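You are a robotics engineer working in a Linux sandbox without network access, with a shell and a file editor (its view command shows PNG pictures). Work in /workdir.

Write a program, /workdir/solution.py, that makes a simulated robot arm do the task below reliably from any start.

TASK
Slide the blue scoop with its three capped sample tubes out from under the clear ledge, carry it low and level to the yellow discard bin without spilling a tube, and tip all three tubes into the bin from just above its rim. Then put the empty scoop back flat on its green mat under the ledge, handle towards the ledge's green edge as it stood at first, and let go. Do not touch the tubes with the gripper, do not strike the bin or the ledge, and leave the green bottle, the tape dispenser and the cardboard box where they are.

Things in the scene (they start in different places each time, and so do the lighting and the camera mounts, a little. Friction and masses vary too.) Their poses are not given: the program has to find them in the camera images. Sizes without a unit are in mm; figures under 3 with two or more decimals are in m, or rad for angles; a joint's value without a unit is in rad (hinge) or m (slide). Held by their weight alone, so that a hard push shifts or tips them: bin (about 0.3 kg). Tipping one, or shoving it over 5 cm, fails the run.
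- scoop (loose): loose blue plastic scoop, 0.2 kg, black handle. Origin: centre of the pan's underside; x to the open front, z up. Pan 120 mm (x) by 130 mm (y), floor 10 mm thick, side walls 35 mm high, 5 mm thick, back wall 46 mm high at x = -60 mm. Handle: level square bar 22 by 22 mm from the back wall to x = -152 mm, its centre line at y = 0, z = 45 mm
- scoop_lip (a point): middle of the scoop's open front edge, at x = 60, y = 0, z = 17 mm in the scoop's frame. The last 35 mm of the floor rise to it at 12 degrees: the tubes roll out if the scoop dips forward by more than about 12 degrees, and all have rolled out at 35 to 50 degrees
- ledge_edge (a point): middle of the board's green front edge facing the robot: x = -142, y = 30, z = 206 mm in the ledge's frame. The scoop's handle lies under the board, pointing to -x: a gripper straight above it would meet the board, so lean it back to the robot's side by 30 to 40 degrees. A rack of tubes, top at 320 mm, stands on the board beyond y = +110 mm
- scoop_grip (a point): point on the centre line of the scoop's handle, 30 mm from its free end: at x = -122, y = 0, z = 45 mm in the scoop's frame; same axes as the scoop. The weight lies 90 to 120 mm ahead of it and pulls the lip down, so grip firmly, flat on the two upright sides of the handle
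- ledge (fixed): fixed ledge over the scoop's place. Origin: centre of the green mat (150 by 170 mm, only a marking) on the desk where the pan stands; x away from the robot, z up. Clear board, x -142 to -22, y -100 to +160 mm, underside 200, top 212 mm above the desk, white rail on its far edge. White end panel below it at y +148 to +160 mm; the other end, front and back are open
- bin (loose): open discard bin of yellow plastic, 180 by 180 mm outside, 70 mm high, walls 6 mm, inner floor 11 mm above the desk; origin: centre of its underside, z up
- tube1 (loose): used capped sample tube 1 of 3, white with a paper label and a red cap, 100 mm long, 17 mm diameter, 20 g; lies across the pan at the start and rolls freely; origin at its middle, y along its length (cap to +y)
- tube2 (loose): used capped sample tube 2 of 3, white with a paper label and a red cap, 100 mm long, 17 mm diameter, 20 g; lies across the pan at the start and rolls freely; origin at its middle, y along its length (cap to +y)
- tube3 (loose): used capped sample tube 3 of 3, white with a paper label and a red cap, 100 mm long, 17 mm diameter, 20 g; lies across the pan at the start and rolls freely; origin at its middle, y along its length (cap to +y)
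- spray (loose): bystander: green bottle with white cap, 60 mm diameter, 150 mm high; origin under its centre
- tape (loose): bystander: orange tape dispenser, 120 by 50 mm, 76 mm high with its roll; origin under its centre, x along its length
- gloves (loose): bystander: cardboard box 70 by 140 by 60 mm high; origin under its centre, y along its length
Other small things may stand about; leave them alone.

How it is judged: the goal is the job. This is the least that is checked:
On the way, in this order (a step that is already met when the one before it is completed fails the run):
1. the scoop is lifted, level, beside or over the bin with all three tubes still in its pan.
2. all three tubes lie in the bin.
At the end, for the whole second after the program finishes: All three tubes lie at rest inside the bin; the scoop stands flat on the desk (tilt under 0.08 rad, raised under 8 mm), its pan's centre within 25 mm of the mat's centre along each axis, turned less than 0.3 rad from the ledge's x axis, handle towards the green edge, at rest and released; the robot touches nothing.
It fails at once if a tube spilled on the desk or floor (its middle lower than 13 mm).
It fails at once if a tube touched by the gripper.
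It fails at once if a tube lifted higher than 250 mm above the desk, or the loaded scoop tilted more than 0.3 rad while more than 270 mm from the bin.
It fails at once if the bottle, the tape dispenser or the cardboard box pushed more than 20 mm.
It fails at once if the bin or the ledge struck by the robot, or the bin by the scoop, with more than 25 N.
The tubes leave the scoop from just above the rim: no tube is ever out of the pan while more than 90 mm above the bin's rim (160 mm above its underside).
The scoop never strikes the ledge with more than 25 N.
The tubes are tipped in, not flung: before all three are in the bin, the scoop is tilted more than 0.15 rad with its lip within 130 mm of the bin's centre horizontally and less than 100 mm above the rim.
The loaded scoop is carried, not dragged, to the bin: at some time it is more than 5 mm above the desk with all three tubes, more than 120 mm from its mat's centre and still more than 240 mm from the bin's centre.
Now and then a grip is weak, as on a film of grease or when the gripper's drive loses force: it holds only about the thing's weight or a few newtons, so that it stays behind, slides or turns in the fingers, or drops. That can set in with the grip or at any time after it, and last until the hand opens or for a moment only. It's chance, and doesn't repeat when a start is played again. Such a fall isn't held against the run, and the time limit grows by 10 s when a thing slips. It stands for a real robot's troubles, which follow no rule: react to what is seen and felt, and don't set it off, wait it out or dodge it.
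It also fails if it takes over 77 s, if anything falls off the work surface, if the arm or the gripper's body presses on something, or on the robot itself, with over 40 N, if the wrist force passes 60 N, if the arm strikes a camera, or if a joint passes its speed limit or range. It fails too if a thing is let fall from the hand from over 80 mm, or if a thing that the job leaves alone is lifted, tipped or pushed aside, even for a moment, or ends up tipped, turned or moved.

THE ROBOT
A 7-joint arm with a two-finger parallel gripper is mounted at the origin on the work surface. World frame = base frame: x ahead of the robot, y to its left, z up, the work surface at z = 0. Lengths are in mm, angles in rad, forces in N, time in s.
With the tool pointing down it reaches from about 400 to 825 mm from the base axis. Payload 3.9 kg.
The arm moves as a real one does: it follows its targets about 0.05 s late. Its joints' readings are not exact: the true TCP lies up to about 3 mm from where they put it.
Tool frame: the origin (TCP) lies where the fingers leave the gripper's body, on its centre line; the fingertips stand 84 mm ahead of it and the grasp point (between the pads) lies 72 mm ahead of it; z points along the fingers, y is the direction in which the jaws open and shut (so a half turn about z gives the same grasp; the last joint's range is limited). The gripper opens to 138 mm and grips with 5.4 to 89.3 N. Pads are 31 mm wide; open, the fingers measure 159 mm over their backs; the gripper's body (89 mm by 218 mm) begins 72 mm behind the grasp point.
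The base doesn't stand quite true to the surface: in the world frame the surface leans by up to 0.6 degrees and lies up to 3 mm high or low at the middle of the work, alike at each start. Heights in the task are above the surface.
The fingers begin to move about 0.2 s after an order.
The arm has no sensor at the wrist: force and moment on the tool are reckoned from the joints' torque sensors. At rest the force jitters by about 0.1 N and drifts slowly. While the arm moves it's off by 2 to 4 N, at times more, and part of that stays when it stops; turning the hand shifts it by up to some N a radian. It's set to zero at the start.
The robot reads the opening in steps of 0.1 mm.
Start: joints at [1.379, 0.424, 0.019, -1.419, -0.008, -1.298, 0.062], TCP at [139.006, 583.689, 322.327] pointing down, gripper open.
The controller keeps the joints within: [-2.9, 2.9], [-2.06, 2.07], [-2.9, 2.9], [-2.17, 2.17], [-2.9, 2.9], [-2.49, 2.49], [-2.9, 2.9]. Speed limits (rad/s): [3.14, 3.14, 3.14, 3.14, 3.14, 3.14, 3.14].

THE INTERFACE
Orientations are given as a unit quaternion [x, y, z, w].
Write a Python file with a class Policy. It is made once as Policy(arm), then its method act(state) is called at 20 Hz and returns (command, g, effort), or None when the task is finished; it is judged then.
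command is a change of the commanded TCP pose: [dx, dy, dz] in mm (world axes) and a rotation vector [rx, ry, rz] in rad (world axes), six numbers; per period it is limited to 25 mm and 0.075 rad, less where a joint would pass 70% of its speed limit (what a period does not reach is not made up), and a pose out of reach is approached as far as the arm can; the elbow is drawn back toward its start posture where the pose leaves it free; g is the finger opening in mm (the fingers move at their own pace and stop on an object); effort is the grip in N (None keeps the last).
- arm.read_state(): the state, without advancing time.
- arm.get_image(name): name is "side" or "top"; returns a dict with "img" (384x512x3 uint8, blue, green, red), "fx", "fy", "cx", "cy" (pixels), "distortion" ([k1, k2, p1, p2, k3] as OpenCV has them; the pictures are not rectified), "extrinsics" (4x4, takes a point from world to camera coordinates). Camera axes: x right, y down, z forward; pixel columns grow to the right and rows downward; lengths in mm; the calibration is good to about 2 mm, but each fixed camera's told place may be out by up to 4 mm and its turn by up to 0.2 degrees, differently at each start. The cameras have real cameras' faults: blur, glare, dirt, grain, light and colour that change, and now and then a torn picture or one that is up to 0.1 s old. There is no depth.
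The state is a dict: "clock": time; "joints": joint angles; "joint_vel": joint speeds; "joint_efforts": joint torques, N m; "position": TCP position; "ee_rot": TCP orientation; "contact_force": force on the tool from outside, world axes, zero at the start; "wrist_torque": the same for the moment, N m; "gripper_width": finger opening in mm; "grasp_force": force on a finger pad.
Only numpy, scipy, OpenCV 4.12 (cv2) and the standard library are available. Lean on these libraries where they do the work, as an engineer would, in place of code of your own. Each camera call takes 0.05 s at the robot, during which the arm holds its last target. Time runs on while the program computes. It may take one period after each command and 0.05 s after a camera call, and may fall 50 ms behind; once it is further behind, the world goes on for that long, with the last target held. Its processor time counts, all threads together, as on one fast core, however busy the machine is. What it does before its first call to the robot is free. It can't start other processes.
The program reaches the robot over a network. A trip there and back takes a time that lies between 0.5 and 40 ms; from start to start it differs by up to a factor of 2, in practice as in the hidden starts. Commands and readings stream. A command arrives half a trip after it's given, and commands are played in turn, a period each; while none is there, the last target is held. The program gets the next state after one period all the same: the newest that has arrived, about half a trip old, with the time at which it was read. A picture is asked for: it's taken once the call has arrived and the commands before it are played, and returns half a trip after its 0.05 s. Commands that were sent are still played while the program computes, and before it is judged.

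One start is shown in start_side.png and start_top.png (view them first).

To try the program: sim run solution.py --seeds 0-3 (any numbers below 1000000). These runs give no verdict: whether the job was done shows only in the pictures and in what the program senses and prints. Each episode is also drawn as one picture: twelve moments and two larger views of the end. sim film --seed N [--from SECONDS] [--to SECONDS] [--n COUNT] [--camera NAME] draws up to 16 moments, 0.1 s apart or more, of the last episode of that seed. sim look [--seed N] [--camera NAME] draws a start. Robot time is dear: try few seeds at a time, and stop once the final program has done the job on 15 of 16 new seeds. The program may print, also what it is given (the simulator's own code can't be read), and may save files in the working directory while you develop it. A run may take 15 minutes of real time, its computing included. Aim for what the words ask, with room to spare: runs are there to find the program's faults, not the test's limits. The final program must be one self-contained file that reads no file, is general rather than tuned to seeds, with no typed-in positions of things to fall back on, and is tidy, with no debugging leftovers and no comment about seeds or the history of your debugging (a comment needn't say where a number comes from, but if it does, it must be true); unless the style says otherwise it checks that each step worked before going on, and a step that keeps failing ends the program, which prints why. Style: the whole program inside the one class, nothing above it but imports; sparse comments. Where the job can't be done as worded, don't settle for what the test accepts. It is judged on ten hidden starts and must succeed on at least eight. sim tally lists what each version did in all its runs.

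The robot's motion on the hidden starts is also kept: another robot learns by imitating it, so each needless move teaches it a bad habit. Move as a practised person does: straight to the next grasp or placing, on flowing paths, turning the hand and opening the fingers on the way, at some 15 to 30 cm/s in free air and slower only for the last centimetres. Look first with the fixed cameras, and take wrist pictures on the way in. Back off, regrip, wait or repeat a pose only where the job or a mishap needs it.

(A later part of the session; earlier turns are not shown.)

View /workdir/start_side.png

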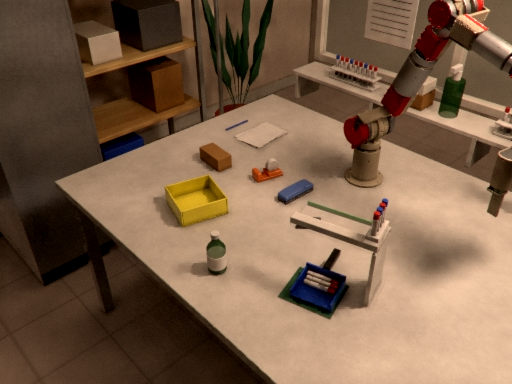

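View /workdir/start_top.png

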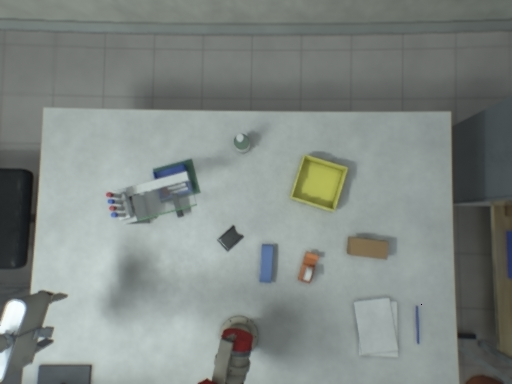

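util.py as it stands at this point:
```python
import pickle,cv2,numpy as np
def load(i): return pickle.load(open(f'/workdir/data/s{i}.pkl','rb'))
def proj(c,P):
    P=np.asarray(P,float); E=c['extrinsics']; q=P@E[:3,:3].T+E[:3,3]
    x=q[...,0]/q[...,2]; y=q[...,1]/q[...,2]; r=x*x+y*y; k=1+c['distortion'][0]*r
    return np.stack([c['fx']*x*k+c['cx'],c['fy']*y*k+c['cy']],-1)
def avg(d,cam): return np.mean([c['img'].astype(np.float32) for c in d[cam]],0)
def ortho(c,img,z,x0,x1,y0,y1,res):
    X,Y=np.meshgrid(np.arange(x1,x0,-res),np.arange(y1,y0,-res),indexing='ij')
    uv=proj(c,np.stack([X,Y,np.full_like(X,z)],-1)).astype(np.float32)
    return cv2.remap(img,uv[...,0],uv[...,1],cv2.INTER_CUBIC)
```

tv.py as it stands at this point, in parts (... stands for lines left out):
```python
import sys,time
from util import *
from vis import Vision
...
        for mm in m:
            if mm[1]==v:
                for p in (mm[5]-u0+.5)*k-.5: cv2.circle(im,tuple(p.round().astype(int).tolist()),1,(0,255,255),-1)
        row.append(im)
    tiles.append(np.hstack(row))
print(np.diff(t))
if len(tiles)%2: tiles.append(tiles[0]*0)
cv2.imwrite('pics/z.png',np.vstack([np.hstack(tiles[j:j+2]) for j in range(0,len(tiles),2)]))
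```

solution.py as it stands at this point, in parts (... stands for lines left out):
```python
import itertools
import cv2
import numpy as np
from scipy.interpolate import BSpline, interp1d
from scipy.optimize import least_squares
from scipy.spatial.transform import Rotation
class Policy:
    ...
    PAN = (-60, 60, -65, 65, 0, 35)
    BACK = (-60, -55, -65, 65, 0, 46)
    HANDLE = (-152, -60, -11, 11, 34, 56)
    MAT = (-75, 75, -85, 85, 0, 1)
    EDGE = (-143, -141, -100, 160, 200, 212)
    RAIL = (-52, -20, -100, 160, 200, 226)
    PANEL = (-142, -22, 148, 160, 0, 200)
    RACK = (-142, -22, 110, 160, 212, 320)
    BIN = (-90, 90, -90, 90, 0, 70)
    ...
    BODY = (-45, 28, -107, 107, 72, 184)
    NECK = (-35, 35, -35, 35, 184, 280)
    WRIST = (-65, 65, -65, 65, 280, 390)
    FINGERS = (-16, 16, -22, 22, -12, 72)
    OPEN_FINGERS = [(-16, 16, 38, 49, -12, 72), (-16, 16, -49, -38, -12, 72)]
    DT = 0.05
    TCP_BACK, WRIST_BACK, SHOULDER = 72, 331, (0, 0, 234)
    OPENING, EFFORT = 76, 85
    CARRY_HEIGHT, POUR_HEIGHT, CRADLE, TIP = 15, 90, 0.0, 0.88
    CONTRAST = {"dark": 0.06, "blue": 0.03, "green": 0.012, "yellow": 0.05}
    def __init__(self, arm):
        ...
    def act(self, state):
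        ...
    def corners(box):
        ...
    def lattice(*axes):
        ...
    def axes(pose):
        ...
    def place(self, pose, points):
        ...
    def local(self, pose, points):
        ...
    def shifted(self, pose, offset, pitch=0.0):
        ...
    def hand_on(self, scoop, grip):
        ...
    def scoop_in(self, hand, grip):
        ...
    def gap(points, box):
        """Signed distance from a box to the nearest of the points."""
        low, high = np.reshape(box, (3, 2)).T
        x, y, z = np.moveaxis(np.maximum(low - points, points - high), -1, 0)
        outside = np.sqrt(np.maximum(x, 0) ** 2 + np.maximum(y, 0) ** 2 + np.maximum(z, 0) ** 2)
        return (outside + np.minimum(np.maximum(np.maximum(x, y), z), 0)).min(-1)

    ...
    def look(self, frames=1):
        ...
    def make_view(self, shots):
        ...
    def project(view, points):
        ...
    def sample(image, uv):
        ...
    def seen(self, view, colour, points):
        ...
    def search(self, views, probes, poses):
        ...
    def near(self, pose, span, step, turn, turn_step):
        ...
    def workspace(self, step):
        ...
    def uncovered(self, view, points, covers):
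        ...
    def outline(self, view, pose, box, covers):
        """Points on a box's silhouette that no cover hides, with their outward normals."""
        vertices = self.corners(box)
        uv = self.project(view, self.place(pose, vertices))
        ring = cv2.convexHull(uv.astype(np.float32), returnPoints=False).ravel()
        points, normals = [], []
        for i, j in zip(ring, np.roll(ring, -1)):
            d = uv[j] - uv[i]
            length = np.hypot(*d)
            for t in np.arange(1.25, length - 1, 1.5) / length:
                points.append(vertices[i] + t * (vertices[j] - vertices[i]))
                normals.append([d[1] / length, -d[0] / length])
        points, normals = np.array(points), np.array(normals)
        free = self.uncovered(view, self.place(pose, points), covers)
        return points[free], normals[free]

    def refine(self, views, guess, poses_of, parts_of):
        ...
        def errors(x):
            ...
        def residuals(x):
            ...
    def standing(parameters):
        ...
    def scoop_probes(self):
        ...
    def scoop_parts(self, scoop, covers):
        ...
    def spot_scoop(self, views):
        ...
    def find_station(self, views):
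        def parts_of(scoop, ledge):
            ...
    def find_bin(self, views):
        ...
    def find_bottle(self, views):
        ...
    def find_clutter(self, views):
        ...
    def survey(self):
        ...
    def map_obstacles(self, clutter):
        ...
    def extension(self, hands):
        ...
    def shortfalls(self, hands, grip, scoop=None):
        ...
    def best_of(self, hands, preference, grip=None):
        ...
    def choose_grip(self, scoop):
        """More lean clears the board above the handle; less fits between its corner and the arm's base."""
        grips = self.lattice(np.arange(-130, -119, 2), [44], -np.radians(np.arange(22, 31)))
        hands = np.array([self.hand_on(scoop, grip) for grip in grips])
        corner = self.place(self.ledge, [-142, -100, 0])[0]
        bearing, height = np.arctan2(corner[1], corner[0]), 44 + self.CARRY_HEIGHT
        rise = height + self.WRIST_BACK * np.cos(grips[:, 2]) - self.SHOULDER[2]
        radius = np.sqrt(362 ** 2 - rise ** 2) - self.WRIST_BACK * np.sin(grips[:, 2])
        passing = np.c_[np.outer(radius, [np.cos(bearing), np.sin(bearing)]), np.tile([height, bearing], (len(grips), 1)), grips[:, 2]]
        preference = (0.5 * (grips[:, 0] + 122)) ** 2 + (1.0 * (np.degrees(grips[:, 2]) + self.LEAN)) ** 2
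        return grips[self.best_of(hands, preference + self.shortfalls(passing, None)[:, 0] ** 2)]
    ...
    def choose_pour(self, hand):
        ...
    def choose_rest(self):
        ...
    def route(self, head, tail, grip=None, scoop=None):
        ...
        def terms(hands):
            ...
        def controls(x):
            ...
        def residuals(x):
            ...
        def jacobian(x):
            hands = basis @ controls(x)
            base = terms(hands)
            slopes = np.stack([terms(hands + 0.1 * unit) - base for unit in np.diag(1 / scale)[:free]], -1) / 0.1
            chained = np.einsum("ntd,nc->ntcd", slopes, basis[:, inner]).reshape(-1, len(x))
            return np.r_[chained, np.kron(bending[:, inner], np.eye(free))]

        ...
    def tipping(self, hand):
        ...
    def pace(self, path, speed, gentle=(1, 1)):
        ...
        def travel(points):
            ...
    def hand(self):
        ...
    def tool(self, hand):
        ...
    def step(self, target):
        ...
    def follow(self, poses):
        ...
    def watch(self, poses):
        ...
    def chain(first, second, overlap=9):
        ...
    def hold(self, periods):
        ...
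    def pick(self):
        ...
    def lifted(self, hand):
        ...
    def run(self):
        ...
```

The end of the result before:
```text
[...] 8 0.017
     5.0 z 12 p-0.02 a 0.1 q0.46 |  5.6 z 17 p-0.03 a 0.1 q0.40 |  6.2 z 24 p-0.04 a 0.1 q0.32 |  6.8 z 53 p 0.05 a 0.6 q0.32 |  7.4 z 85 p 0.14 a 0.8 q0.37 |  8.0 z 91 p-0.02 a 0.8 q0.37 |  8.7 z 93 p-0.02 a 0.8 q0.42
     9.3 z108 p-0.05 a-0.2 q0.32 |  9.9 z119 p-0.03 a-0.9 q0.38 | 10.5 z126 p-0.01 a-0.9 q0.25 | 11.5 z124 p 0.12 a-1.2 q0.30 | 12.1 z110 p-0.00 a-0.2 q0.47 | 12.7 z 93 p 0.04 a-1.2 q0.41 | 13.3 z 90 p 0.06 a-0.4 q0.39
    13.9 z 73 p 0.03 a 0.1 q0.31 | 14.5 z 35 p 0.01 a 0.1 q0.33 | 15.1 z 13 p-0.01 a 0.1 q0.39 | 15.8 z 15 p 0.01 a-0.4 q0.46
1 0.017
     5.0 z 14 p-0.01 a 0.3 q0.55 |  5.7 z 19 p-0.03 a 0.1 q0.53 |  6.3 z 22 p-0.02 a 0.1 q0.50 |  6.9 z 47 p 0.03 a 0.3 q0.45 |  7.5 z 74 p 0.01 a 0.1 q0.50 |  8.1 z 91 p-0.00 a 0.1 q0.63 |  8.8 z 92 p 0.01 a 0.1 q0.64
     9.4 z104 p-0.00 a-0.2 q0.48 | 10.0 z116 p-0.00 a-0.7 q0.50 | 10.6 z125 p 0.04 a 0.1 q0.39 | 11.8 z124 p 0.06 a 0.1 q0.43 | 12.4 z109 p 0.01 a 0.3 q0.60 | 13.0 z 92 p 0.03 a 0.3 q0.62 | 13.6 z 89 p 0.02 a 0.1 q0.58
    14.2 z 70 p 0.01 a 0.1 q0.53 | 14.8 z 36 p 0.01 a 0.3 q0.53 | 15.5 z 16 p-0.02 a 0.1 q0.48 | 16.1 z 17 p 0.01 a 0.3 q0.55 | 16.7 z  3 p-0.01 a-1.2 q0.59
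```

```bash
cd /workdir; cp solution.py v1.py; cat > solution.py <<'E'
import itertools

import cv2
import numpy as np
from scipy.interpolate import BSpline, interp1d
from scipy.optimize import differential_evolution, least_squares
from scipy.spatial.transform import Rotation


class Policy:
    """Empties the scoop into the bin and puts it back on its mat.

    A pose is (x, y, z, yaw, pitch); positive pitch dips the frame's x axis. The hand's frame sits
    at the grasp point with the fingers along -z. A grip is the hand's (x, z, pitch) in the scoop's
    frame. A box is (x0, x1, y0, y1, z0, z1).
    """

    PAN = (-60, 60, -65, 65, 0, 35)
    BACK = (-60, -55, -65, 65, 0, 46)
    HANDLE = (-152, -60, -11, 11, 34, 56)
    MAT = (-75, 75, -85, 85, 0, 1)
    EDGE = (-143, -141, -100, 160, 200, 212)
    RAIL = (-52, -20, -100, 160, 200, 226)
    PANEL = (-142, -22, 148, 160, 0, 200)
    RACK = (-142, -22, 110, 160, 212, 320)
    BIN = (-90, 90, -90, 90, 0, 70)
    BOTTLE = (-30, 30, -30, 30, 0, 150)
    BODY = (-45, 28, -107, 107, 72, 184)  # slimmer on the side that faces the ledge
    NECK = (-35, 35, -35, 35, 184, 280)
    WRIST = (-65, 65, -65, 65, 280, 390)
    FINGERS = (-16, 16, -22, 22, -12, 72)
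    OPEN_FINGERS = [(-16, 16, 38, 49, -12, 72), (-16, 16, -49, -38, -12, 72)]

    DT = 0.05
    TCP_BACK, WRIST_BACK, SHOULDER = 72, 331, (0, 0, 234)
    OPENING, FIRM, LIGHT = 76, 85, 30
    CARRY_HEIGHT, POUR_HEIGHT = 13, 90
    CONTRAST = {"dark": 0.06, "blue": 0.03, "green": 0.012, "yellow": 0.05}

    def __init__(self, arm):
        cv2.setNumThreads(1)
        self.arm = arm
        self.opening, self.effort = self.OPENING, self.FIRM
        self.loaded = True
        self.steps = self.run()

    def act(self, state):
        self.state = state
        try:
            return next(self.steps, None)
        except RuntimeError as reason:
            print("Stopped:", reason)
            return None

    # Geometry

    @staticmethod
    def corners(box):
        return np.array(list(itertools.product(box[:2], box[2:4], box[4:])), float)

    @staticmethod
    def lattice(*axes):
        return np.stack(np.meshgrid(*axes, indexing="ij"), -1).reshape(-1, len(axes)).astype(float)

    @staticmethod
    def axes(pose):
        return Rotation.from_euler("ZY", pose[..., 3:]).as_matrix()

    def place(self, pose, points):
        return np.asarray(points, float) @ self.axes(pose).swapaxes(-1, -2) + pose[..., None, :3]

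    def local(self, pose, points):
        return (points - pose[..., None, :3]) @ self.axes(pose)

    def shifted(self, pose, ahead=0, up=0, pitch=0):
        """Move along the pose's own x and z axes, then pitch."""
        axes = self.axes(pose)
        ahead, up, pitch = (np.asarray(value)[..., None] for value in (ahead, up, pitch))
        return pose + (ahead * axes[..., 0] + up * axes[..., 2]) @ np.eye(3, 5) + pitch * np.eye(5)[4]

    def hand_on(self, scoop, grip):
        return self.shifted(scoop, *grip.T)

    def scoop_in(self, hand, grip):
        x, z, pitch = grip.T
        return self.shifted(self.shifted(hand, pitch=-pitch), -x, -z)

    def lip_of(self, hand, grip):
        """The pose of the held scoop's lower front edge."""
        return self.shifted(self.scoop_in(hand, grip), self.PAN[1])

    @staticmethod
    def gap(points, box):
        """Signed distance from a box to the nearest of the points."""
        low, high = np.reshape(box, (3, 2)).T
        x, y, z = np.moveaxis(np.maximum(low - points, points - high), -1, 0)
        outside = np.sqrt(np.maximum(x, 0) ** 2 + np.maximum(y, 0) ** 2 + np.maximum(z, 0) ** 2)
        return (outside + np.minimum(np.maximum(np.maximum(x, y), z), 0)).min(-1)

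    def over_bin(self, scoop):
        pan = self.place(scoop, self.lattice([-60, 0, 60], [-65, 0, 65], [0]))
        return self.gap(self.local(self.bin, pan), self.BIN[:4] + (-100, 500)) < 0

    # Vision

    def look(self, names=("side", "top"), frames=1):
        shots = [[self.arm.get_image(name) for _ in range(frames)] for name in names]
        return [self.make_view(series) for series in shots]

    @staticmethod
    def make_view(shots):
        """An undistorted picture, as colour scores relative to the desk nearby."""
        cam = shots[0]
        K = np.array([[cam["fx"], 0, cam["cx"]], [0, cam["fy"], cam["cy"]], [0, 0, 1]])
        image = cv2.undistort(np.mean([shot["img"] for shot in shots], 0, np.float32), K, cam["distortion"])
        small = cv2.resize(image, None, fx=0.25, fy=0.25, interpolation=cv2.INTER_AREA).astype(np.uint8)
        desk = cv2.medianBlur(cv2.morphologyEx(small, cv2.MORPH_CLOSE, np.ones((5, 5))), 25)
        desk = cv2.resize(cv2.GaussianBlur(desk.astype(np.float32), (0, 0), 2), image.shape[1::-1])
        b, g, r = cv2.split(cv2.GaussianBlur(image, (0, 0), 0.6) / (desk + 1))
        grey = (b + g + r) / 3
        level = grey + 0.2
        return {"P": K @ cam["extrinsics"][:3], "dark": 1 - grey,
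                "blue": np.clip((b - (g + r) / 2) / level, -0.1, 0.6),
                "green": np.clip((g - (b + r) / 2) / level, -0.05, 0.3),
                "yellow": np.clip((np.minimum(g, r) - b) / level, 0, 0.8),
                "red": (r - np.maximum(g, b)) / level}

    @staticmethod
    def project(view, points):
        q = points @ view["P"][:, :3].T + view["P"][:, 3]
        return q[..., :2] / q[..., 2:]

    @staticmethod
    def sample(image, uv):
        rows = uv.reshape(-1, uv.shape[-2], 2).astype(np.float32)
        return cv2.remap(image, rows, None, cv2.INTER_LINEAR).reshape(uv.shape[:-1])

    def seen(self, view, colour, points):
        return self.sample(view[colour], self.project(view, points))

    def match(self, views, probes, poses):
        """How well each pose's probes, given as (points, colour, weight), match the pictures."""
        placed = [(self.place(poses, points), colour, weight) for points, colour, weight in probes]
        return sum(weight * self.seen(view, colour, points).mean(-1)
                   for view in views for points, colour, weight in placed)

    def search(self, views, probes, poses):
        return poses[self.match(views, probes, poses).argmax()]

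    def near(self, pose, span, step, turn, turn_step):
        shifts = np.arange(-span, span + 1, step)
        return pose + self.lattice(shifts, shifts, [0], np.arange(-turn, turn + 1e-6, turn_step), [0])

    def workspace(self, step):
        poses = self.lattice(np.arange(150, 860, step), np.arange(-700, 701, step), [0], [0], [0])
        return poses[np.hypot(*poses.T[:2]) < 900]

    def cover_mask(self, view, covers, border):
        mask = np.zeros(view["dark"].shape, np.uint8)
        for pose, box in covers:
            hull = cv2.convexHull(self.project(view, self.place(pose, self.corners(box))).round().astype(np.int32))
            cv2.fillConvexPoly(mask, hull, 1)
        return cv2.dilate(mask, np.ones((2 * border + 1,) * 2))

    def outline(self, view, pose, box, covers):
        """Points on a box's silhouette that no cover hides, with their outward normals."""
        vertices = self.corners(box)
        uv = self.project(view, self.place(pose, vertices))
        ring = cv2.convexHull(uv.astype(np.float32), returnPoints=False).ravel()
        points, normals = [], []
        for i, j in zip(ring, np.roll(ring, -1)):
            d = uv[j] - uv[i]
            length = np.hypot(*d)
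            for t in np.arange(1.25, length - 1, 1.5) / length:
                points.append(vertices[i] + t * (vertices[j] - vertices[i]))
                normals.append([d[1] / length, -d[0] / length])
        points, normals = np.array(points), np.array(normals)
        free = self.sample(self.cover_mask(view, covers, 1), self.project(view, self.place(pose, points))) == 0
        return points[free], normals[free]

    def refine(self, views, poses, parts_of):
        """Fit the x, y and yaw of things to colour edges; each picture may shift by about a pixel.

        parts_of(*poses) lists the parts as (thing, box, colour, covers). Returns the poses and, for
        each part, how many of its outline points lie on an edge.
        """
        def unpack(x):
            return poses + x[:size].reshape(-1, 3) @ np.eye(5)[[0, 1, 3]], x[size:].reshape(-1, 2)

        def errors(x):
            moved, shifts = unpack(x)
            return [((self.project(views[v], self.place(moved[thing], points)) + shifts[v] - found) * normals).sum(1)
                    for _, v, thing, points, normals, found in matches]

        def residuals(x):
            return np.concatenate([np.arcsinh(2 * error) / 2 for error in errors(x)] + [1e-3 * x[:size], 2 * x[size:]])

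        size = 3 * len(poses)
        x = np.zeros(size + 2 * len(views))
        for reach in (5, 3, 2):
            moved, shifts = unpack(x)
            offsets = np.arange(-reach, reach + 0.1, 0.25)
            parts, matches = parts_of(*moved), []
            for (n, (thing, box, colour, covers)), (v, view) in itertools.product(enumerate(parts), enumerate(views)):
                points, normals = self.outline(view, moved[thing], box, covers)
                if len(points):
                    uv = self.project(view, self.place(moved[thing], points)) + shifts[v]
                    line, half = uv[:, None] + offsets[:, None] * normals[:, None], 0.75 * normals[:, None]
                    step = self.sample(view[colour], line - half) - self.sample(view[colour], line + half)
                    best = step.argmax(1)
                    good = (step.max(1) > self.CONTRAST[colour]) & (best > 0) & (best < len(offsets) - 1)
                    matches.append((n, v, thing, points[good], normals[good], line[good, best[good]]))
            x = least_squares(residuals, x, x_scale="jac", ftol=1e-3).x
        support = np.zeros(len(parts))
        for (n, *_), error in zip(matches, errors(x)):
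            support[n] += np.sum(np.abs(error) < 1)
        return unpack(x)[0], support

    def scoop_probes(self):
        walls = np.r_[self.lattice(np.linspace(-50, 50, 5), [-60, 60], [28]),
                      self.lattice([-56, 40, 52], np.linspace(-50, 50, 5), [20])]
        around = np.r_[self.lattice(np.linspace(-50, 50, 4), [-95, 95], [20]),
                       self.lattice([-110, 90], np.linspace(-60, 60, 4), [20])]
        bar = self.lattice(np.linspace(-145, -80, 6), [0], [48])
        flanks = self.lattice(np.linspace(-145, -100, 3), [-27, 27], [48])
        return [(walls, "blue", 2), (around, "blue", -2), (bar, "dark", 1), (flanks, "dark", -1)]

    def scoop_parts(self, scoop, covers):
        pan, back, handle = ((scoop, box) for box in (self.PAN, self.BACK, self.HANDLE))
        return [(0, self.PAN, "blue", [back, handle] + covers), (0, self.HANDLE, "dark", [pan, back] + covers)]

    def covers(self, hand):
        return [(hand, self.BODY), (self.ledge, self.RAIL), (self.bottle, self.BOTTLE)]

    def spot_scoop(self, views):
        """A rough pose for the scoop standing on the desk, from the two likeliest blue patches."""
        floor = self.lattice(np.linspace(-45, 45, 5), np.linspace(-50, 50, 5), [18])
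        probes, spots, found = self.scoop_probes(), self.workspace(15), []
        for _ in range(2):
            spot = self.search(views, [(floor, "blue", 1), (floor, "dark", 0.15)], spots)
            spots = spots[np.hypot(*(spots - spot).T[:2]) > 150]
            found.append(self.search(views, probes, self.near(spot, 27, 9, np.pi, 0.12)))
        return self.search(views, probes, self.near(self.search(views, probes, np.array(found)), 12, 4, 0.15, 0.03))

    def find_station(self, views):
        """The scoop on its mat and the ledge, and whether both were seen well."""
        def parts_of(scoop, ledge):
            covers = [(ledge, self.RAIL), (ledge, self.PANEL)]
            return self.scoop_parts(scoop, covers) + [
                (1, self.MAT, "dark", [(scoop, box) for box in (self.PAN, self.BACK, self.HANDLE)] + covers),
                (1, self.EDGE, "green", [(ledge, self.RACK), (ledge, self.RAIL)])]

        scoop = self.spot_scoop(views)
        along = np.linspace(-95, 105, 12)
        mat = np.r_[self.lattice(np.linspace(-70, 70, 5), [-79, 79], [0]), self.lattice([69], [-40, 0, 40], [0])]
        probes = [(self.lattice([-142], along, [206]), "green", 6),
                  (self.lattice([-160, -124], along[::2], [206]), "green", -6),
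                  (mat, "dark", 1), (mat * 1.2, "dark", -1)]
        ledge = self.search(views, probes, self.near(scoop, 30, 5, 0.3, 0.04))
        (scoop, ledge), support = self.refine(views, np.array([scoop, ledge]), parts_of)
        return scoop, ledge, np.all(support >= [25, 15, 50, 25])

    def find_bin(self, views):
        inside = self.lattice(np.linspace(-75, 75, 5), np.linspace(-75, 75, 5), [45])
        spot = self.search(views, [(inside, "yellow", 1)], self.workspace(20))
        rim = np.r_[self.lattice(np.linspace(-82, 82, 6), [-82, 82], [66]),
                    self.lattice([-82, 82], np.linspace(-50, 50, 4), [66])]
        pose = self.search(views, [(rim, "yellow", 1), (rim * [1.25, 1.25, 1], "yellow", -1)],
                           self.near(spot, 24, 6, np.pi / 4, 0.08))
        (pose,), support = self.refine(views, pose[None], lambda _: [(0, self.BIN, "yellow", [])])
        return pose, support[0] >= 70

    def find_bottle(self, views):
        """The place where both cameras see something dark and green at the height of its shoulder."""
        angles = np.arange(8) * np.pi / 4
        ring = np.c_[np.cos(angles), np.sin(angles), np.zeros(8)]
        spots = self.workspace(10)
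        spots = spots[np.hypot(*(spots - self.shifted(self.ledge, -50)).T[:2]) > 150]
        inner, outer = (self.place(spots, ring * radius + [0, 0, 105]) for radius in (22, 58))
        score = 1
        for view, against_yellow in zip(views, (0, 2)):
            glass = view["dark"].clip(0, 0.4) + 4 * view["green"] - against_yellow * view["yellow"]
            contrast = self.sample(glass, self.project(view, inner)) - self.sample(glass, self.project(view, outer))
            score = score * contrast.mean(-1).clip(0)
        return spots[score.argmax()], score.max() > 0.02

    def find_clutter(self, views):
        """Points on top of the other things: outlines from above, heights from the side."""
        side, top = views
        known = [(self.scoop, self.HANDLE), (self.ledge, self.MAT), (self.ledge, (-142, -22, -100, 160, 0, 226)),
                 (self.ledge, self.RACK), (self.bin, self.BIN), (self.bottle, self.BOTTLE)]
        hidden = self.cover_mask(side, [(self.ledge, box) for box in (self.RAIL, self.PANEL, self.RACK)], 1)
        xs, ys = np.arange(200, 860, 5), np.arange(-650, 500, 5)
        cells = self.lattice(xs, ys, [20]).reshape(len(xs), len(ys), 3)
        warm, marked = [], []
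        for view in views:
            warm.append((view["red"] > 0.08) | (view["yellow"] > 0.12))
            spot = cv2.morphologyEx(view["dark"], cv2.MORPH_TOPHAT, np.ones((27, 27))) > 0.38
            marked.append((spot | warm[-1] | (view["blue"] > 0.1)).astype(np.uint8))
        found = self.sample(marked[1] & (1 - self.cover_mask(top, known, 6)), self.project(top, cells))
        count, labels = cv2.connectedComponents(cv2.morphologyEx(found, cv2.MORPH_OPEN, np.ones((4, 4))))
        points, heights = [np.empty((0, 3))], np.arange(15, 86, 10)
        for label in range(1, count):
            patch = cells[labels == label]
            uv = self.project(side, patch * [1, 1, 0] + heights[:, None, None] * [0, 0, 1])
            empty = (1 - self.sample(marked[0] | hidden, uv)).mean(1) > 0.4
            height = heights[np.argmax(empty)] if empty.any() else heights[-1]
            if self.sample(warm[1].astype(np.uint8), self.project(top, patch)).mean() > 0.5 and len(patch) > 200:
                height = heights[-1]
            rim = cv2.findContours((labels == label).astype(np.uint8), cv2.RETR_EXTERNAL, cv2.CHAIN_APPROX_NONE)[0][0]
            points.append(cells[rim[::5, 0, 1], rim[::5, 0, 0]] * [1, 1, 0] + [0, 0, height])
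        return np.concatenate(points)

    def survey(self):
        for _ in range(4):
            views = self.look(frames=2)
            self.scoop, self.ledge, station_seen = self.find_station(views)
            self.bin, bin_seen = self.find_bin(views)
            self.bottle, bottle_seen = self.find_bottle(views)
            if station_seen and bin_seen and bottle_seen:
                return self.map_obstacles(self.find_clutter(views))
        raise RuntimeError("the scoop, the ledge, the bin or the bottle cannot be made out")

    def relocate(self):
        """Find the scoop after it has left the hand; by the bin it may lie tilted."""
        hand, probes = self.hand(), self.scoop_probes()
        covers = self.covers(hand) + [(hand, box) for box in self.OPEN_FINGERS]
        for _ in range(3):
            views = self.look(frames=2)
            scoop = self.spot_scoop(views)
            if np.hypot(*(scoop - self.bin)[:2]) < 220:
                x, y = scoop[:2]
                bounds = [(x - 70, x + 70), (y - 70, y + 70), (0, 110), (hand[3] - 1, hand[3] + 1), (-0.4, 1.3)]
                loose = differential_evolution(lambda poses: -self.match(views, probes, poses.T), bounds, popsize=50,
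                                               maxiter=50, tol=1e-3, polish=False, vectorized=True,
                                               updating="deferred", rng=0).x
                scoop = loose if self.over_bin(loose) and loose[2] > 8 else loose * [1, 1, 0, 1, 0]
            (scoop,), support = self.refine(views, scoop[None], lambda pose: self.scoop_parts(pose, covers))
            if support.sum() >= 30:
                return scoop
        raise RuntimeError("the scoop is not to be seen upright anywhere")

    def sag(self, view, before):
        """How far the scoop dips beyond its grip, in a side picture asked for at hand pose `before`."""
        after = self.hand(self.arm.read_state())
        scoop = self.scoop_in(before, self.grip)
        points, normals = self.outline(view, scoop, self.PAN,
                                       self.covers(before) + [(scoop, self.BACK), (scoop, self.HANDLE)])
        if len(points) < 10:
            return 0.0
        moments, dips = self.lattice(np.linspace(-1.5, 1, 9), np.arange(-0.12, 0.6, 0.01)).T
        hands = before + np.outer(moments, after - before)
        uv = self.project(view, self.place(self.scoop_in(hands, self.grip - np.outer(dips, [0, 0, 1])), points))
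        contrast = self.sample(view["blue"], uv - 1.5 * normals) - self.sample(view["blue"], uv + 1.5 * normals)
        return dips[contrast.mean(1).argmax()] - self.sag_zero

    def sees_caps(self, views, points):
        return any(np.sum(self.seen(view, "red", points) > 0.15) >= 3 for view in views)

    # Planning

    def map_obstacles(self, clutter):
        """Groups of points, each with the clearance wanted from it."""
        across, along = np.linspace(-142, -22, 7), np.linspace(-100, 160, 21)
        ledge = np.r_[self.lattice([-142], along, [200]), self.lattice([-142], along[::4], [212]),
                      self.lattice(across[1:], [-100], [200, 226]), self.lattice(across[::3], [148], [20, 70, 130]),
                      self.lattice(across[::6], [110, 160], [265, 320])]
        side = np.linspace(-98, 98, 9)
        rim = np.r_[self.lattice(side, [-98, 98], [70]), self.lattice([-98, 98], side[1:-1], [70])]
        self.obstacles = [(self.place(self.ledge, ledge), 20), (self.place(self.bin, rim), 20),
                          (self.place(self.bottle, self.lattice([0], [0], [30, 60, 90, 125])), 60)]
        if len(clutter):
            self.obstacles.append((clutter, 12))

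    def extension(self, hands):
        """Distance from shoulder to wrist: below 400 the elbow swings out, near 350 the arm is at its limit."""
        return np.linalg.norm(self.shifted(hands, up=self.WRIST_BACK)[..., :3] - self.SHOULDER, axis=-1)

    def shortfalls(self, hands, grip=None, scoop=None):
        """By how much hand poses miss their clearances and the arm's reach, holding or nearing the scoop."""
        boxes = [self.BODY, self.NECK, self.WRIST] + (self.OPEN_FINGERS if grip is None else [self.FINGERS])
        held = None if grip is None else self.scoop_in(hands, grip)
        terms = []
        for points, margin in self.obstacles:
            around = self.local(hands, points)
            gaps = [self.gap(around, box) for box in boxes]
            if held is not None:
                around = self.local(held, points)
                gaps += [self.gap(around, self.PAN[:5] + (100,)), self.gap(around, self.HANDLE)]
            terms.append(margin - np.min(gaps, 0))
        if scoop is not None:
            points = np.r_[self.lattice(np.linspace(-152, -62, 10), [-11, 11], [34, 56]),
                           self.lattice([-60], np.linspace(-65, 65, 9), [46])]
            around = self.local(hands, self.place(scoop, points))
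            terms.append(20 - np.min([self.gap(around, box) for box in boxes], 0))
        extension = self.extension(hands)
        terms += [1.5 * (364 - extension), 0.08 * (400 - extension), extension - 860]
        return np.maximum(np.stack(terms, -1), 0)

    def cost(self, hands, grip=None):
        return (self.shortfalls(hands, grip) ** 2).sum(-1)

    def choose_grip(self):
        """More lean clears the board above the handle; less fits between its corner and the arm's base."""
        grips = self.lattice(np.arange(-130, -119, 2), [46, 50], -np.radians(np.arange(22, 31)))
        x, z, pitch = grips.T
        corner = self.place(self.ledge, [-142, -100, 0])[0]
        bearing, height = np.arctan2(corner[1], corner[0]), z + self.CARRY_HEIGHT
        rise = height + self.WRIST_BACK * np.cos(pitch) - self.SHOULDER[2]
        radius = np.sqrt(362 ** 2 - rise ** 2) - self.WRIST_BACK * np.sin(pitch)
        passing = np.c_[radius * np.cos(bearing), radius * np.sin(bearing), height, np.full_like(x, bearing), pitch]
        preference = (0.5 * (x + 122)) ** 2 + (1.5 * (z - 46)) ** 2 + (np.degrees(pitch) + 27) ** 2
        return grips[np.argmin(self.cost(self.hand_on(self.scoop, grips)) + self.shortfalls(passing)[:, 0] ** 2
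                               + preference)]

    def choose_pour(self):
        """The handiest level pose with the lip a little short of the bin's centre."""
        headings = np.arctan2(self.bin[1], self.bin[0]) + np.linspace(-1.2, -0.1, 23)
        centres = self.lattice(self.bin[:1], self.bin[1:2], [self.POUR_HEIGHT], headings, [0])
        hands = self.hand_on(self.shifted(centres, -90), self.grip)
        return hands[np.argmin(self.cost(hands, self.grip) + (3 * (headings - self.targets[-1][3])) ** 2)]

    def choose_rest(self):
        offsets = self.lattice(np.arange(-9, 10, 3), [-6, 0, 6], [0], np.linspace(-0.09, 0.09, 7), [0])
        scoops = np.c_[self.place(self.ledge, offsets[:, :3]), self.ledge[3:] + offsets[:, 3:]]
        hands = self.hand_on(scoops - [0, 0, 1, 0, 0], self.grip)
        return hands[np.argmin(self.cost(hands, self.grip) + ((offsets * [0.6, 0.8, 0, 60, 0]) ** 2).sum(1))]

    def choose_landing(self, lip, slipped, span):
        """Where near the lip the slipping scoop can be lowered, lip first, and gripped again."""
        lips = self.near(lip * [1, 1, 0, 1, 0], span, span / 5, span / 400, span / 800)
        flat = self.hand_on(self.shifted(lips, -self.PAN[1]), self.grip)
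        tilted = self.hand_on(self.shifted(lips + [0, 0, 0, 0, lip[4]], -self.PAN[1]), slipped)
        effort = (((lips - lip) * [1, 1, 0, 200, 0]) ** 2).sum(1) * (5 / span) ** 2
        return lips[np.argmin(self.cost(flat, self.grip) + self.cost(tilted, slipped) + effort)]

    def route(self, head, tail, grip=None, scoop=None):
        """A smooth, clear path between the given first and last control poses; low when holding the scoop."""
        def terms(hands):
            found = self.shortfalls(hands, grip, scoop)
            if grip is None:
                return np.c_[found, np.maximum(40 - hands[:, 2], 0)]
            height = self.scoop_in(hands, grip)[:, 2] - self.CARRY_HEIGHT
            return np.c_[found, height * np.where(height < 0, 0.7 * basis[:, inner].sum(1), 0.14)]

        def controls(x):
            points = straight.copy()
            points[inner, :free] = x.reshape(-1, free) / scale[:free]
            return points

        def residuals(x):
            points = controls(x)
            return np.r_[terms(basis @ points).ravel(), (bending @ (points * scale))[:, :free].ravel()]

        def jacobian(x):
            hands = basis @ controls(x)
            base = terms(hands)
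            slopes = np.stack([terms(hands + 0.1 * unit) - base for unit in np.diag(1 / scale)[:free]], -1) / 0.1
            chained = np.einsum("ntd,nc->ntcd", slopes, basis[:, inner]).reshape(-1, len(x))
            return np.r_[chained, np.kron(bending[:, inner], np.eye(free))]

        free, scale = (5 if grip is None else 4), np.array([1, 1, 1, 250, 250])
        span = np.linalg.norm((tail[0] - head[-1]) * scale)
        between = np.linspace(head[-1], tail[0], 3 + min(int(span / 70), 6))[1:-1]
        straight = np.vstack([head, between, tail])
        count, inner = len(straight), slice(len(head), len(head) + len(between))
        spline = BSpline(np.r_[[0] * 3, np.linspace(0, 1, count - 2), [1] * 3], np.eye(count), 3)
        basis = spline(np.linspace(0, 1, 42)[1:-1])
        bending = np.r_[0.25 * np.diff(np.eye(count), 2, 0), 0.06 * np.diff(np.eye(count), 1, 0)]
        guess = between + ([-40, 0, 30, 0, 0] if grip is None else 0)
        fit = least_squares(residuals, (guess * scale)[:, :free].ravel(), jacobian, x_scale=20, ftol=2e-3, max_nfev=30)
        return spline(np.linspace(0, 1, 150)) @ controls(fit.x)

    def sweep(self, lips, grips):
        """The hand's path while the scoop's front edge and the grip each go straight from first to last."""
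        return self.hand_on(self.shifted(np.linspace(*lips, 40), -self.PAN[1]), np.linspace(*grips, 40))

    def lifted(self, hand):
        return hand + [0, 0, self.CARRY_HEIGHT, 0, 0]

    def pace(self, path, speed, gentle=(0, 0)):
        """A pose for each period: slower near a gentle end and while the elbow swings out."""
        def travel(points):
            return np.linalg.norm(np.diff(points, axis=0), axis=-1)

        swing = np.interp(self.extension(path), [350, 360, 378, 400, 440], [1.3, 0.8, 0.45, 0.15, 0])
        wrist, pan = self.shifted(path, up=self.WRIST_BACK)[:, :3], self.shifted(path, 100, -60)[:, :3]
        lengths = np.max([travel(path[:, :3]), travel(pan), 0.8 * travel(wrist), 300 * travel(path[:, 3:])], 0)
        done = np.cumsum(lengths) - lengths / 2
        care = gentle[0] * np.exp(-done / 25) + gentle[1] * np.exp((done - lengths.sum()) / 25)
        times = np.r_[0, np.cumsum(np.hypot(lengths * (1 + 2.2 * care), 250 * np.diff(swing)) + 1e-6)] / speed
        ticks = np.linspace(0, times[-1], int(times[-1] / self.DT) + 2)
        window = np.convolve(np.ones(12), np.ones(3)) / 36  # about as long as one sway of the arm
        ticks = np.convolve(np.pad(ticks, len(window) - 1, "edge"), window, "valid")
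        return interp1d(times, path, axis=0)(ticks.clip(0, times[-1]))[1:]

    @staticmethod
    def chain(first, second, overlap):
        """Start the second move while the first is still slowing down."""
        poses = np.r_[first, np.tile(first[-1], (len(second) - overlap, 1))]
        poses[-len(second):] += second - first[-1]
        return poses

    # Motion

    def hand(self, state=None):
        state = state or self.state
        turn = Rotation.from_quat(state["ee_rot"])
        return np.r_[state["position"] + turn.apply([0, 0, self.TCP_BACK]), turn.as_euler("ZYX")[:2]]

    def tool(self, hand):
        return self.shifted(hand, up=self.TCP_BACK)[:3], Rotation.from_euler("ZYX", [*hand[3:], np.pi])

    def step(self, target):
        """One period's command, with a slow trim against the arm's sag and friction."""
        (due, due_turn), (last, last_turn), (new, new_turn) = map(self.tool, self.targets + [target])
        error = np.r_[due - self.state["position"],
                      (due_turn * Rotation.from_quat(self.state["ee_rot"]).inv()).as_rotvec()]
        self.force_zero = self.force_zero + 0.05 * (self.state["contact_force"] - self.force_zero)
        if np.linalg.norm(self.state["contact_force"] - self.force_zero) > 32 or np.linalg.norm(error[:3]) > 40:
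            raise RuntimeError("the arm is blocked")
        self.targets = [self.targets[-1], target]
        return np.r_[new - last, (new_turn * last_turn.inv()).as_rotvec()] + 0.04 * error, self.opening, self.effort

    def follow(self, poses):
        for pose in poses:
            yield self.step(pose)

    def hold(self, periods):
        yield from self.follow([self.targets[-1]] * periods)

    def move(self, goal, speed):
        yield from self.follow(self.pace(np.linspace(self.targets[-1], goal, 20), speed))

    def has_handle(self):
        return 16 < self.state["gripper_width"] < 32

    def squeezing(self):
        return self.state["grasp_force"] > 0.5 * self.effort

    def still_level(self, tolerance):
        before = self.hand()
        return self.sag(self.look(["side"])[0], before) < tolerance

    def carry(self, poses, glances=()):
        """Follow the poses, glancing at the scoop before the given ones; False as soon as the grip fails."""
        for i, pose in enumerate(poses):
            if i + 1 in glances:
                continue  # getting a pose ahead makes up for the picture's pause
            yield self.step(pose)
            if not self.has_handle() or (i in glances and not self.still_level(0.05)):
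                return False
            # Once over the bin, a loaded scoop is best tipped even by a failing hand.
            if not self.squeezing() and not (self.loaded and self.over_bin(self.scoop_in(pose, self.grip))):
                return False
        return True

    # The job

    def run(self):
        self.targets, self.force_zero = [self.hand()] * 2, self.state["contact_force"]
        self.survey()
        for _ in range(5):
            if not ((yield from self.pick()) and (yield from self.transport())):
                print("The grip failed; taking the scoop afresh.")
                yield from self.recover()
            elif self.finished():
                return
            self.scoop = self.relocate()
        raise RuntimeError("the scoop keeps slipping or missing its mat")

    def pick(self):
        self.grip = self.choose_grip()
        start, goal = self.targets[-1], self.hand_on(self.scoop, self.grip)
        if np.linalg.norm((goal - start) * [1, 1, 1, 100, 0]) < 25:
            path = np.linspace(start, goal, 20)
        else:
            path = self.route([start], [self.shifted(goal, up=25), goal], scoop=self.scoop)
        poses = self.pace(path, 270, (0, 1))
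        yield from self.follow(poses[:-2])
        self.opening, self.effort = 0, self.FIRM
        yield from self.follow(poses[-2:])
        self.plan_ahead()
        for _ in range(20):
            yield from self.hold(1)
            if self.squeezing():
                break
        if not (self.has_handle() and self.squeezing()):
            return False
        hand = self.hand()
        x, _, z = self.local(self.scoop, hand[:3])[0]
        self.grip, self.sag_zero = np.array([x, z, hand[4] - self.scoop[4]]), 0.0
        self.sag_zero = np.clip(self.sag(self.look(["side"])[0], hand), -0.08, 0.08)
        return True

    def plan_ahead(self):
        """Plan the way to the bin, if it is needed, while the fingers close."""
        start, self.pour, self.way = self.targets[-1], self.choose_pour(), None
        if self.over_bin(self.scoop):
            lip = self.lip_of(start, self.grip)
            rise = np.array([0, 0, max(self.POUR_HEIGHT - min(lip[2], self.scoop[2]), 10), 0, 0])
            levelling = self.sweep([lip + rise, self.lip_of(self.pour, self.grip)], [self.grip] * 2)
            self.way = self.chain(self.pace(np.linspace(start, start + rise, 20), 150), self.pace(levelling, 180), 5)
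        elif self.loaded:
            self.way = self.pace(self.route([start, self.lifted(start)], [self.pour], self.grip), 210, (1, 0))

    def plan_return(self, head):
        rest = self.choose_rest()
        return self.pace(self.route(head, [self.lifted(rest), rest], self.grip), 250, (len(head) > 1, 1))

    def transport(self):
        """Empty the held scoop if it is still loaded, take it to its mat and let go."""
        if self.loaded:
            home = yield from self.empty()
        elif self.way is not None:
            home = self.plan_return([self.pour]) if (yield from self.carry(self.way)) else None
        else:
            home = self.plan_return([self.targets[-1], self.lifted(self.targets[-1])])
        if home is None or not (yield from self.carry(home[:-1])):
            return False
        self.opening = self.OPENING
        yield from self.follow([home[-1]] * 6)
        yield from self.move(self.shifted(home[-1], up=45), 200)
        return True

    def empty(self):
        """Carry the scoop to the bin and tip it. Returns the poses that lead home, or None after a slip."""
        # A scoop that turns in the fingers keeps its tubes only while it is low, so look before it rises.
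        way, heights = self.way, self.scoop_in(self.way, self.grip)[:, 2]
        clear, rising = (np.argmax(heights > self.CARRY_HEIGHT + extra) for extra in (0, 7))
        glances = [clear + 2] + [rising] * int(rising > clear + 9) if heights[0] < self.CARRY_HEIGHT else []
        lip = self.lip_of(self.pour, self.grip)
        floor = self.lattice(np.arange(-46, 47, 4), np.arange(-48, 49, 4), [22])
        for tilt in (0.82, 1.0, 1.0):
            tipping = self.sweep([lip, np.r_[lip[:2], self.BIN[5] + 13, lip[3], tilt]], [self.grip] * 2)
            if not (yield from self.carry(self.chain(way, self.pace(tipping, 180), 8), glances)):
                return None
            held = self.squeezing() and self.still_level(0.3)
            self.loaded = False
            if not held:
                return None
            levelling = self.pace(tipping[::-1], 240)
            home, level = self.chain(levelling, self.plan_return([self.pour]), 6), len(levelling) - 3
            if not (yield from self.carry(home[:level])):
                return None
            hand, views = self.hand(), self.look()
            if self.sag(views[0], hand) > 0.14:
                return None
            self.loaded = self.sees_caps(views[1:], self.place(self.scoop_in(hand, self.grip), floor))
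            if not self.loaded:
                return home[level:]
            way, glances = np.linspace(self.targets[-1], self.pour, 10), []
        raise RuntimeError("a tube will not leave the scoop")

    def recover(self):
        """Stop, put the scoop down if it is still in the fingers, and open the hand."""
        speed = self.targets[-1] - self.targets[-2]
        speed[2] = min(speed[2], 0)
        yield from self.follow(self.targets[-1] + np.outer(np.cumsum([0.7, 0.5, 0.3, 0.1]), speed))
        if self.has_handle() and self.targets[-1][2] > self.grip[1] + 5:
            yield from self.put_down()
        self.opening = self.OPENING
        yield from self.hold(9)
        hand = self.targets[-1]
        if self.over_bin(self.scoop_in(hand, self.grip)) or hand[2] > 200:
            yield from self.move(np.r_[self.pour[:2], max(hand[2], 250), self.pour[3:]], 200)

    def slipped_grip(self):
        hand = self.hand()
        dips = np.arange(-0.1, 1.45 - self.scoop_in(hand, self.grip)[4], 0.02)
        grips = self.grip - np.outer(dips, [0, 0, 1])
        grips = grips[self.lip_of(hand, grips)[:, 2] > -3]
        if len(grips) == 0:
            return self.grip
        return grips[self.match(self.look(), self.scoop_probes(), self.scoop_in(hand, grips)).argmax()]

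    def put_down(self):
        """Land the lip on a free spot and lower the handle round it."""
        hand = self.targets[-1]
        by_bin = self.over_bin(self.scoop_in(hand, self.grip)) and hand[2] > 110
        if by_bin:
            yield from self.move(np.r_[hand[:2], 280, hand[3:]], 200)
            if not self.has_handle():
                return
        slipped = self.slipped_grip()
        lip = self.lip_of(self.targets[-1], slipped)
        flat = self.choose_landing(lip, slipped, 300 if by_bin else 20 + lip[2].clip(0) + 100 * lip[4].clip(0))
        landed = flat + [0, 0, 0, 0, lip[4]]
        if by_bin:
            above = landed + [0, 0, lip[2], 0, 0]
            yield from self.follow(self.chain(self.pace(self.sweep([lip, above], [slipped] * 2), 220),
                                              self.pace(self.sweep([above, landed + [0, 0, 5, 0, 0]], [slipped] * 2), 180), 6))
            lip = landed + [0, 0, 5, 0, 0]
        self.effort = self.LIGHT
        yield from self.follow(self.pace(self.sweep([lip, flat], [slipped, self.grip]), 160))

    def finished(self):
        views = self.look()
        scoop, ledge, seen = self.find_station(views)
        if not (seen and np.hypot(*(ledge - self.ledge)[:2]) < 15):
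            scoop, ledge = self.relocate(), self.ledge
        if np.abs(self.local(ledge, scoop[:3])).max() > 17 or abs(scoop[3] - ledge[3]) > 0.2:
            return False
        floor = self.lattice(np.arange(-80, 81, 4), np.arange(-80, 81, 4), [22])
        if self.sees_caps(views, self.place(self.bin, floor)):
            print("Done: the scoop is empty and on its mat, and there are tubes in the bin.")
        else:
            print("The scoop is empty and on its mat, but no tube is to be seen in the bin.")
        return True
E
cat > tv.py <<'E'
import sys,time
from util import *
from solution import Policy
np.set_printoptions(precision=2,suppress=True,linewidth=200)
tiles=[]
class Arm:
    def get_image(s,n): s.k+=1; return s.d[n][s.k%4]
class P(Policy):
    def refine(self,*a):
        r=super().refine(*a); self.sup.append(r[1]); return r
    def map_obstacles(self,c): self.cl=c; super().map_obstacles(c)
for i in range(int(sys.argv[1]),int(sys.argv[2])):
    a=Arm(); a.k=-1; a.d=load(i); p=P(a); p.sup=[]; t=time.process_time(); p.survey(); t=time.process_time()-t
    print(i,p.scoop[[0,1,3]],p.ledge[[0,1,3]],p.local(p.ledge,p.scoop[:3])[0,:2],(p.scoop-p.ledge)[3].round(2),p.bin[[0,1,3]],p.bottle[:2],p.sup,len(p.cl),'%.2f'%t)
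    c=a.d['top'][0]; im=cv2.resize(c['img'][100:300,90:410],None,fx=1.6,fy=1.6)
    f=lambda P:((proj(c,P)-(90,100)+.5)*1.6).astype(np.int32)
    for ps,b in ((p.scoop,p.PAN),(p.scoop,p.HANDLE),(p.bin,p.BIN),(p.bottle,p.BOTTLE),(p.ledge,p.EDGE)): cv2.polylines(im,[cv2.convexHull(f(p.place(ps,p.corners(b))))],True,(0,0,255))
    last=None
    for q,u in zip(p.cl,f(p.cl)):
        cv2.circle(im,tuple(u.tolist()),1,(255,0,255),-1)
        if last is None or np.linalg.norm(q-last)>45: cv2.putText(im,'%d'%q[2],tuple(u.tolist()),0,.5,(255,0,0))
        last=q
    cv2.putText(im,str(i),(5,20),0,.6,(0,0,255)); tiles.append(im)
while len(tiles)%3: tiles.append(tiles[0]*0)
cv2.imwrite('pics/z.png',np.vstack([np.hstack(tiles[j:j+3]) for j in range(0,len(tiles),3)]))
E
OMP_NUM_THREADS=1 python3 tv.py 0 14
```

View /workdir/pics/z.png

```text
0 [611.13 245.47   0.1 ] [608.86 234.68   0.06] [ 2.89 10.64] 0.05 [ 623.36 -318.97   -0.66] [760.  10.] [array([103.,  42., 134.,  79.]), array([201.])] 57 0.21
1 [592.51 308.83   0.44] [599.04 316.14   0.47] [-9.15 -3.53] -0.03 [ 610.76 -330.04   -0.12] [770.   0.] [array([ 87.,  42., 160., 128.]), array([173.])] 65 0.22
2 [592.56 245.29  -0.02] [593.62 238.19   0.09] [-0.4   7.17] -0.11 [ 639.85 -306.65   -0.44] [780.  30.] [array([ 97.,  42., 140.,  64.]), array([179.])] 59 0.22
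3 [563.26 221.7    0.23] [573.24 226.9    0.31] [-11.09  -1.91] -0.08 [ 626.91 -274.54   -0.69] [790. -20.] [array([ 99.,  41., 138.,  91.]), array([200.])] 47 0.20
4 [622.93 255.48  -0.01] [630.6  261.45   0.09] [-8.16 -5.29] -0.1 [ 656.35 -327.22   -0.13] [790.  10.] [array([ 77.,  51., 103., 101.]), array([196.])] 82 0.21
5 [609.11 292.44   0.07] [617.78 296.35   0.18] [-9.22 -2.32] -0.11 [ 619.92 -275.53   -0.27] [760.  20.] [array([108.,  42., 138., 111.]), array([176.])] 54 0.21
6 [605.34 246.92   0.18] [602.02 242.72   0.21] [4.14 3.4 ] -0.04 [ 599.25 -250.41   -0.21] [760. -30.] [array([ 99.,  48., 128.,  85.]), array([182.])] 55 0.21
7 [596.22 312.87   0.22] [605.81 305.27   0.16] [-8.3   8.98] 0.07 [ 637.99 -282.94   -0.53] [760.   0.] [array([111.,  40., 153., 109.]), array([202.])] 54 0.21
8 [591.65 313.18   0.37] [589.03 315.73   0.4 ] [ 1.42 -3.37] -0.03 [ 629.31 -281.51    0.04] [760. -20.] [array([102.,  46., 150., 125.]), array([182.])] 76 0.21
9 [621.06 245.9    0.49] [625.65 236.81   0.4 ] [-0.65 10.16] 0.08 [ 639.59 -316.47   -0.49] [790.  40.] [array([100.,  33., 142., 120.]), array([194.])] 47 0.20
10 [624.69 215.52   0.2 ] [625.26 226.7    0.12] [ -1.87 -11.04] 0.08 [ 640.76 -332.18   -0.52] [780. -20.] [array([ 92.,  47., 141.,  97.]), array([168.])] 75 0.20
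11 [559.83 268.94  -0.04] [575.35 259.28   0.07] [-14.86  10.66] -0.1 [ 621.85 -255.71    0.09] [770.   0.] [array([ 81.,  50., 118.,  97.]), array([190.])] 27 0.24
12 [581.03 303.59   0.03] [584.31 312.87   0.13] [-4.48 -8.76] -0.1 [ 654.93 -319.42   -0.17] [790.  30.] [array([ 96.,  48., 148., 108.]), array([183.])] 82 0.20
13 [605.3  313.06   0.05] [619.13 302.27   0.17] [-11.82  12.95] -0.12 [ 588.43 -260.94   -0.52] [780.  30.] [array([ 93.,  31., 136., 110.]), array([181.])] 53 0.21
```

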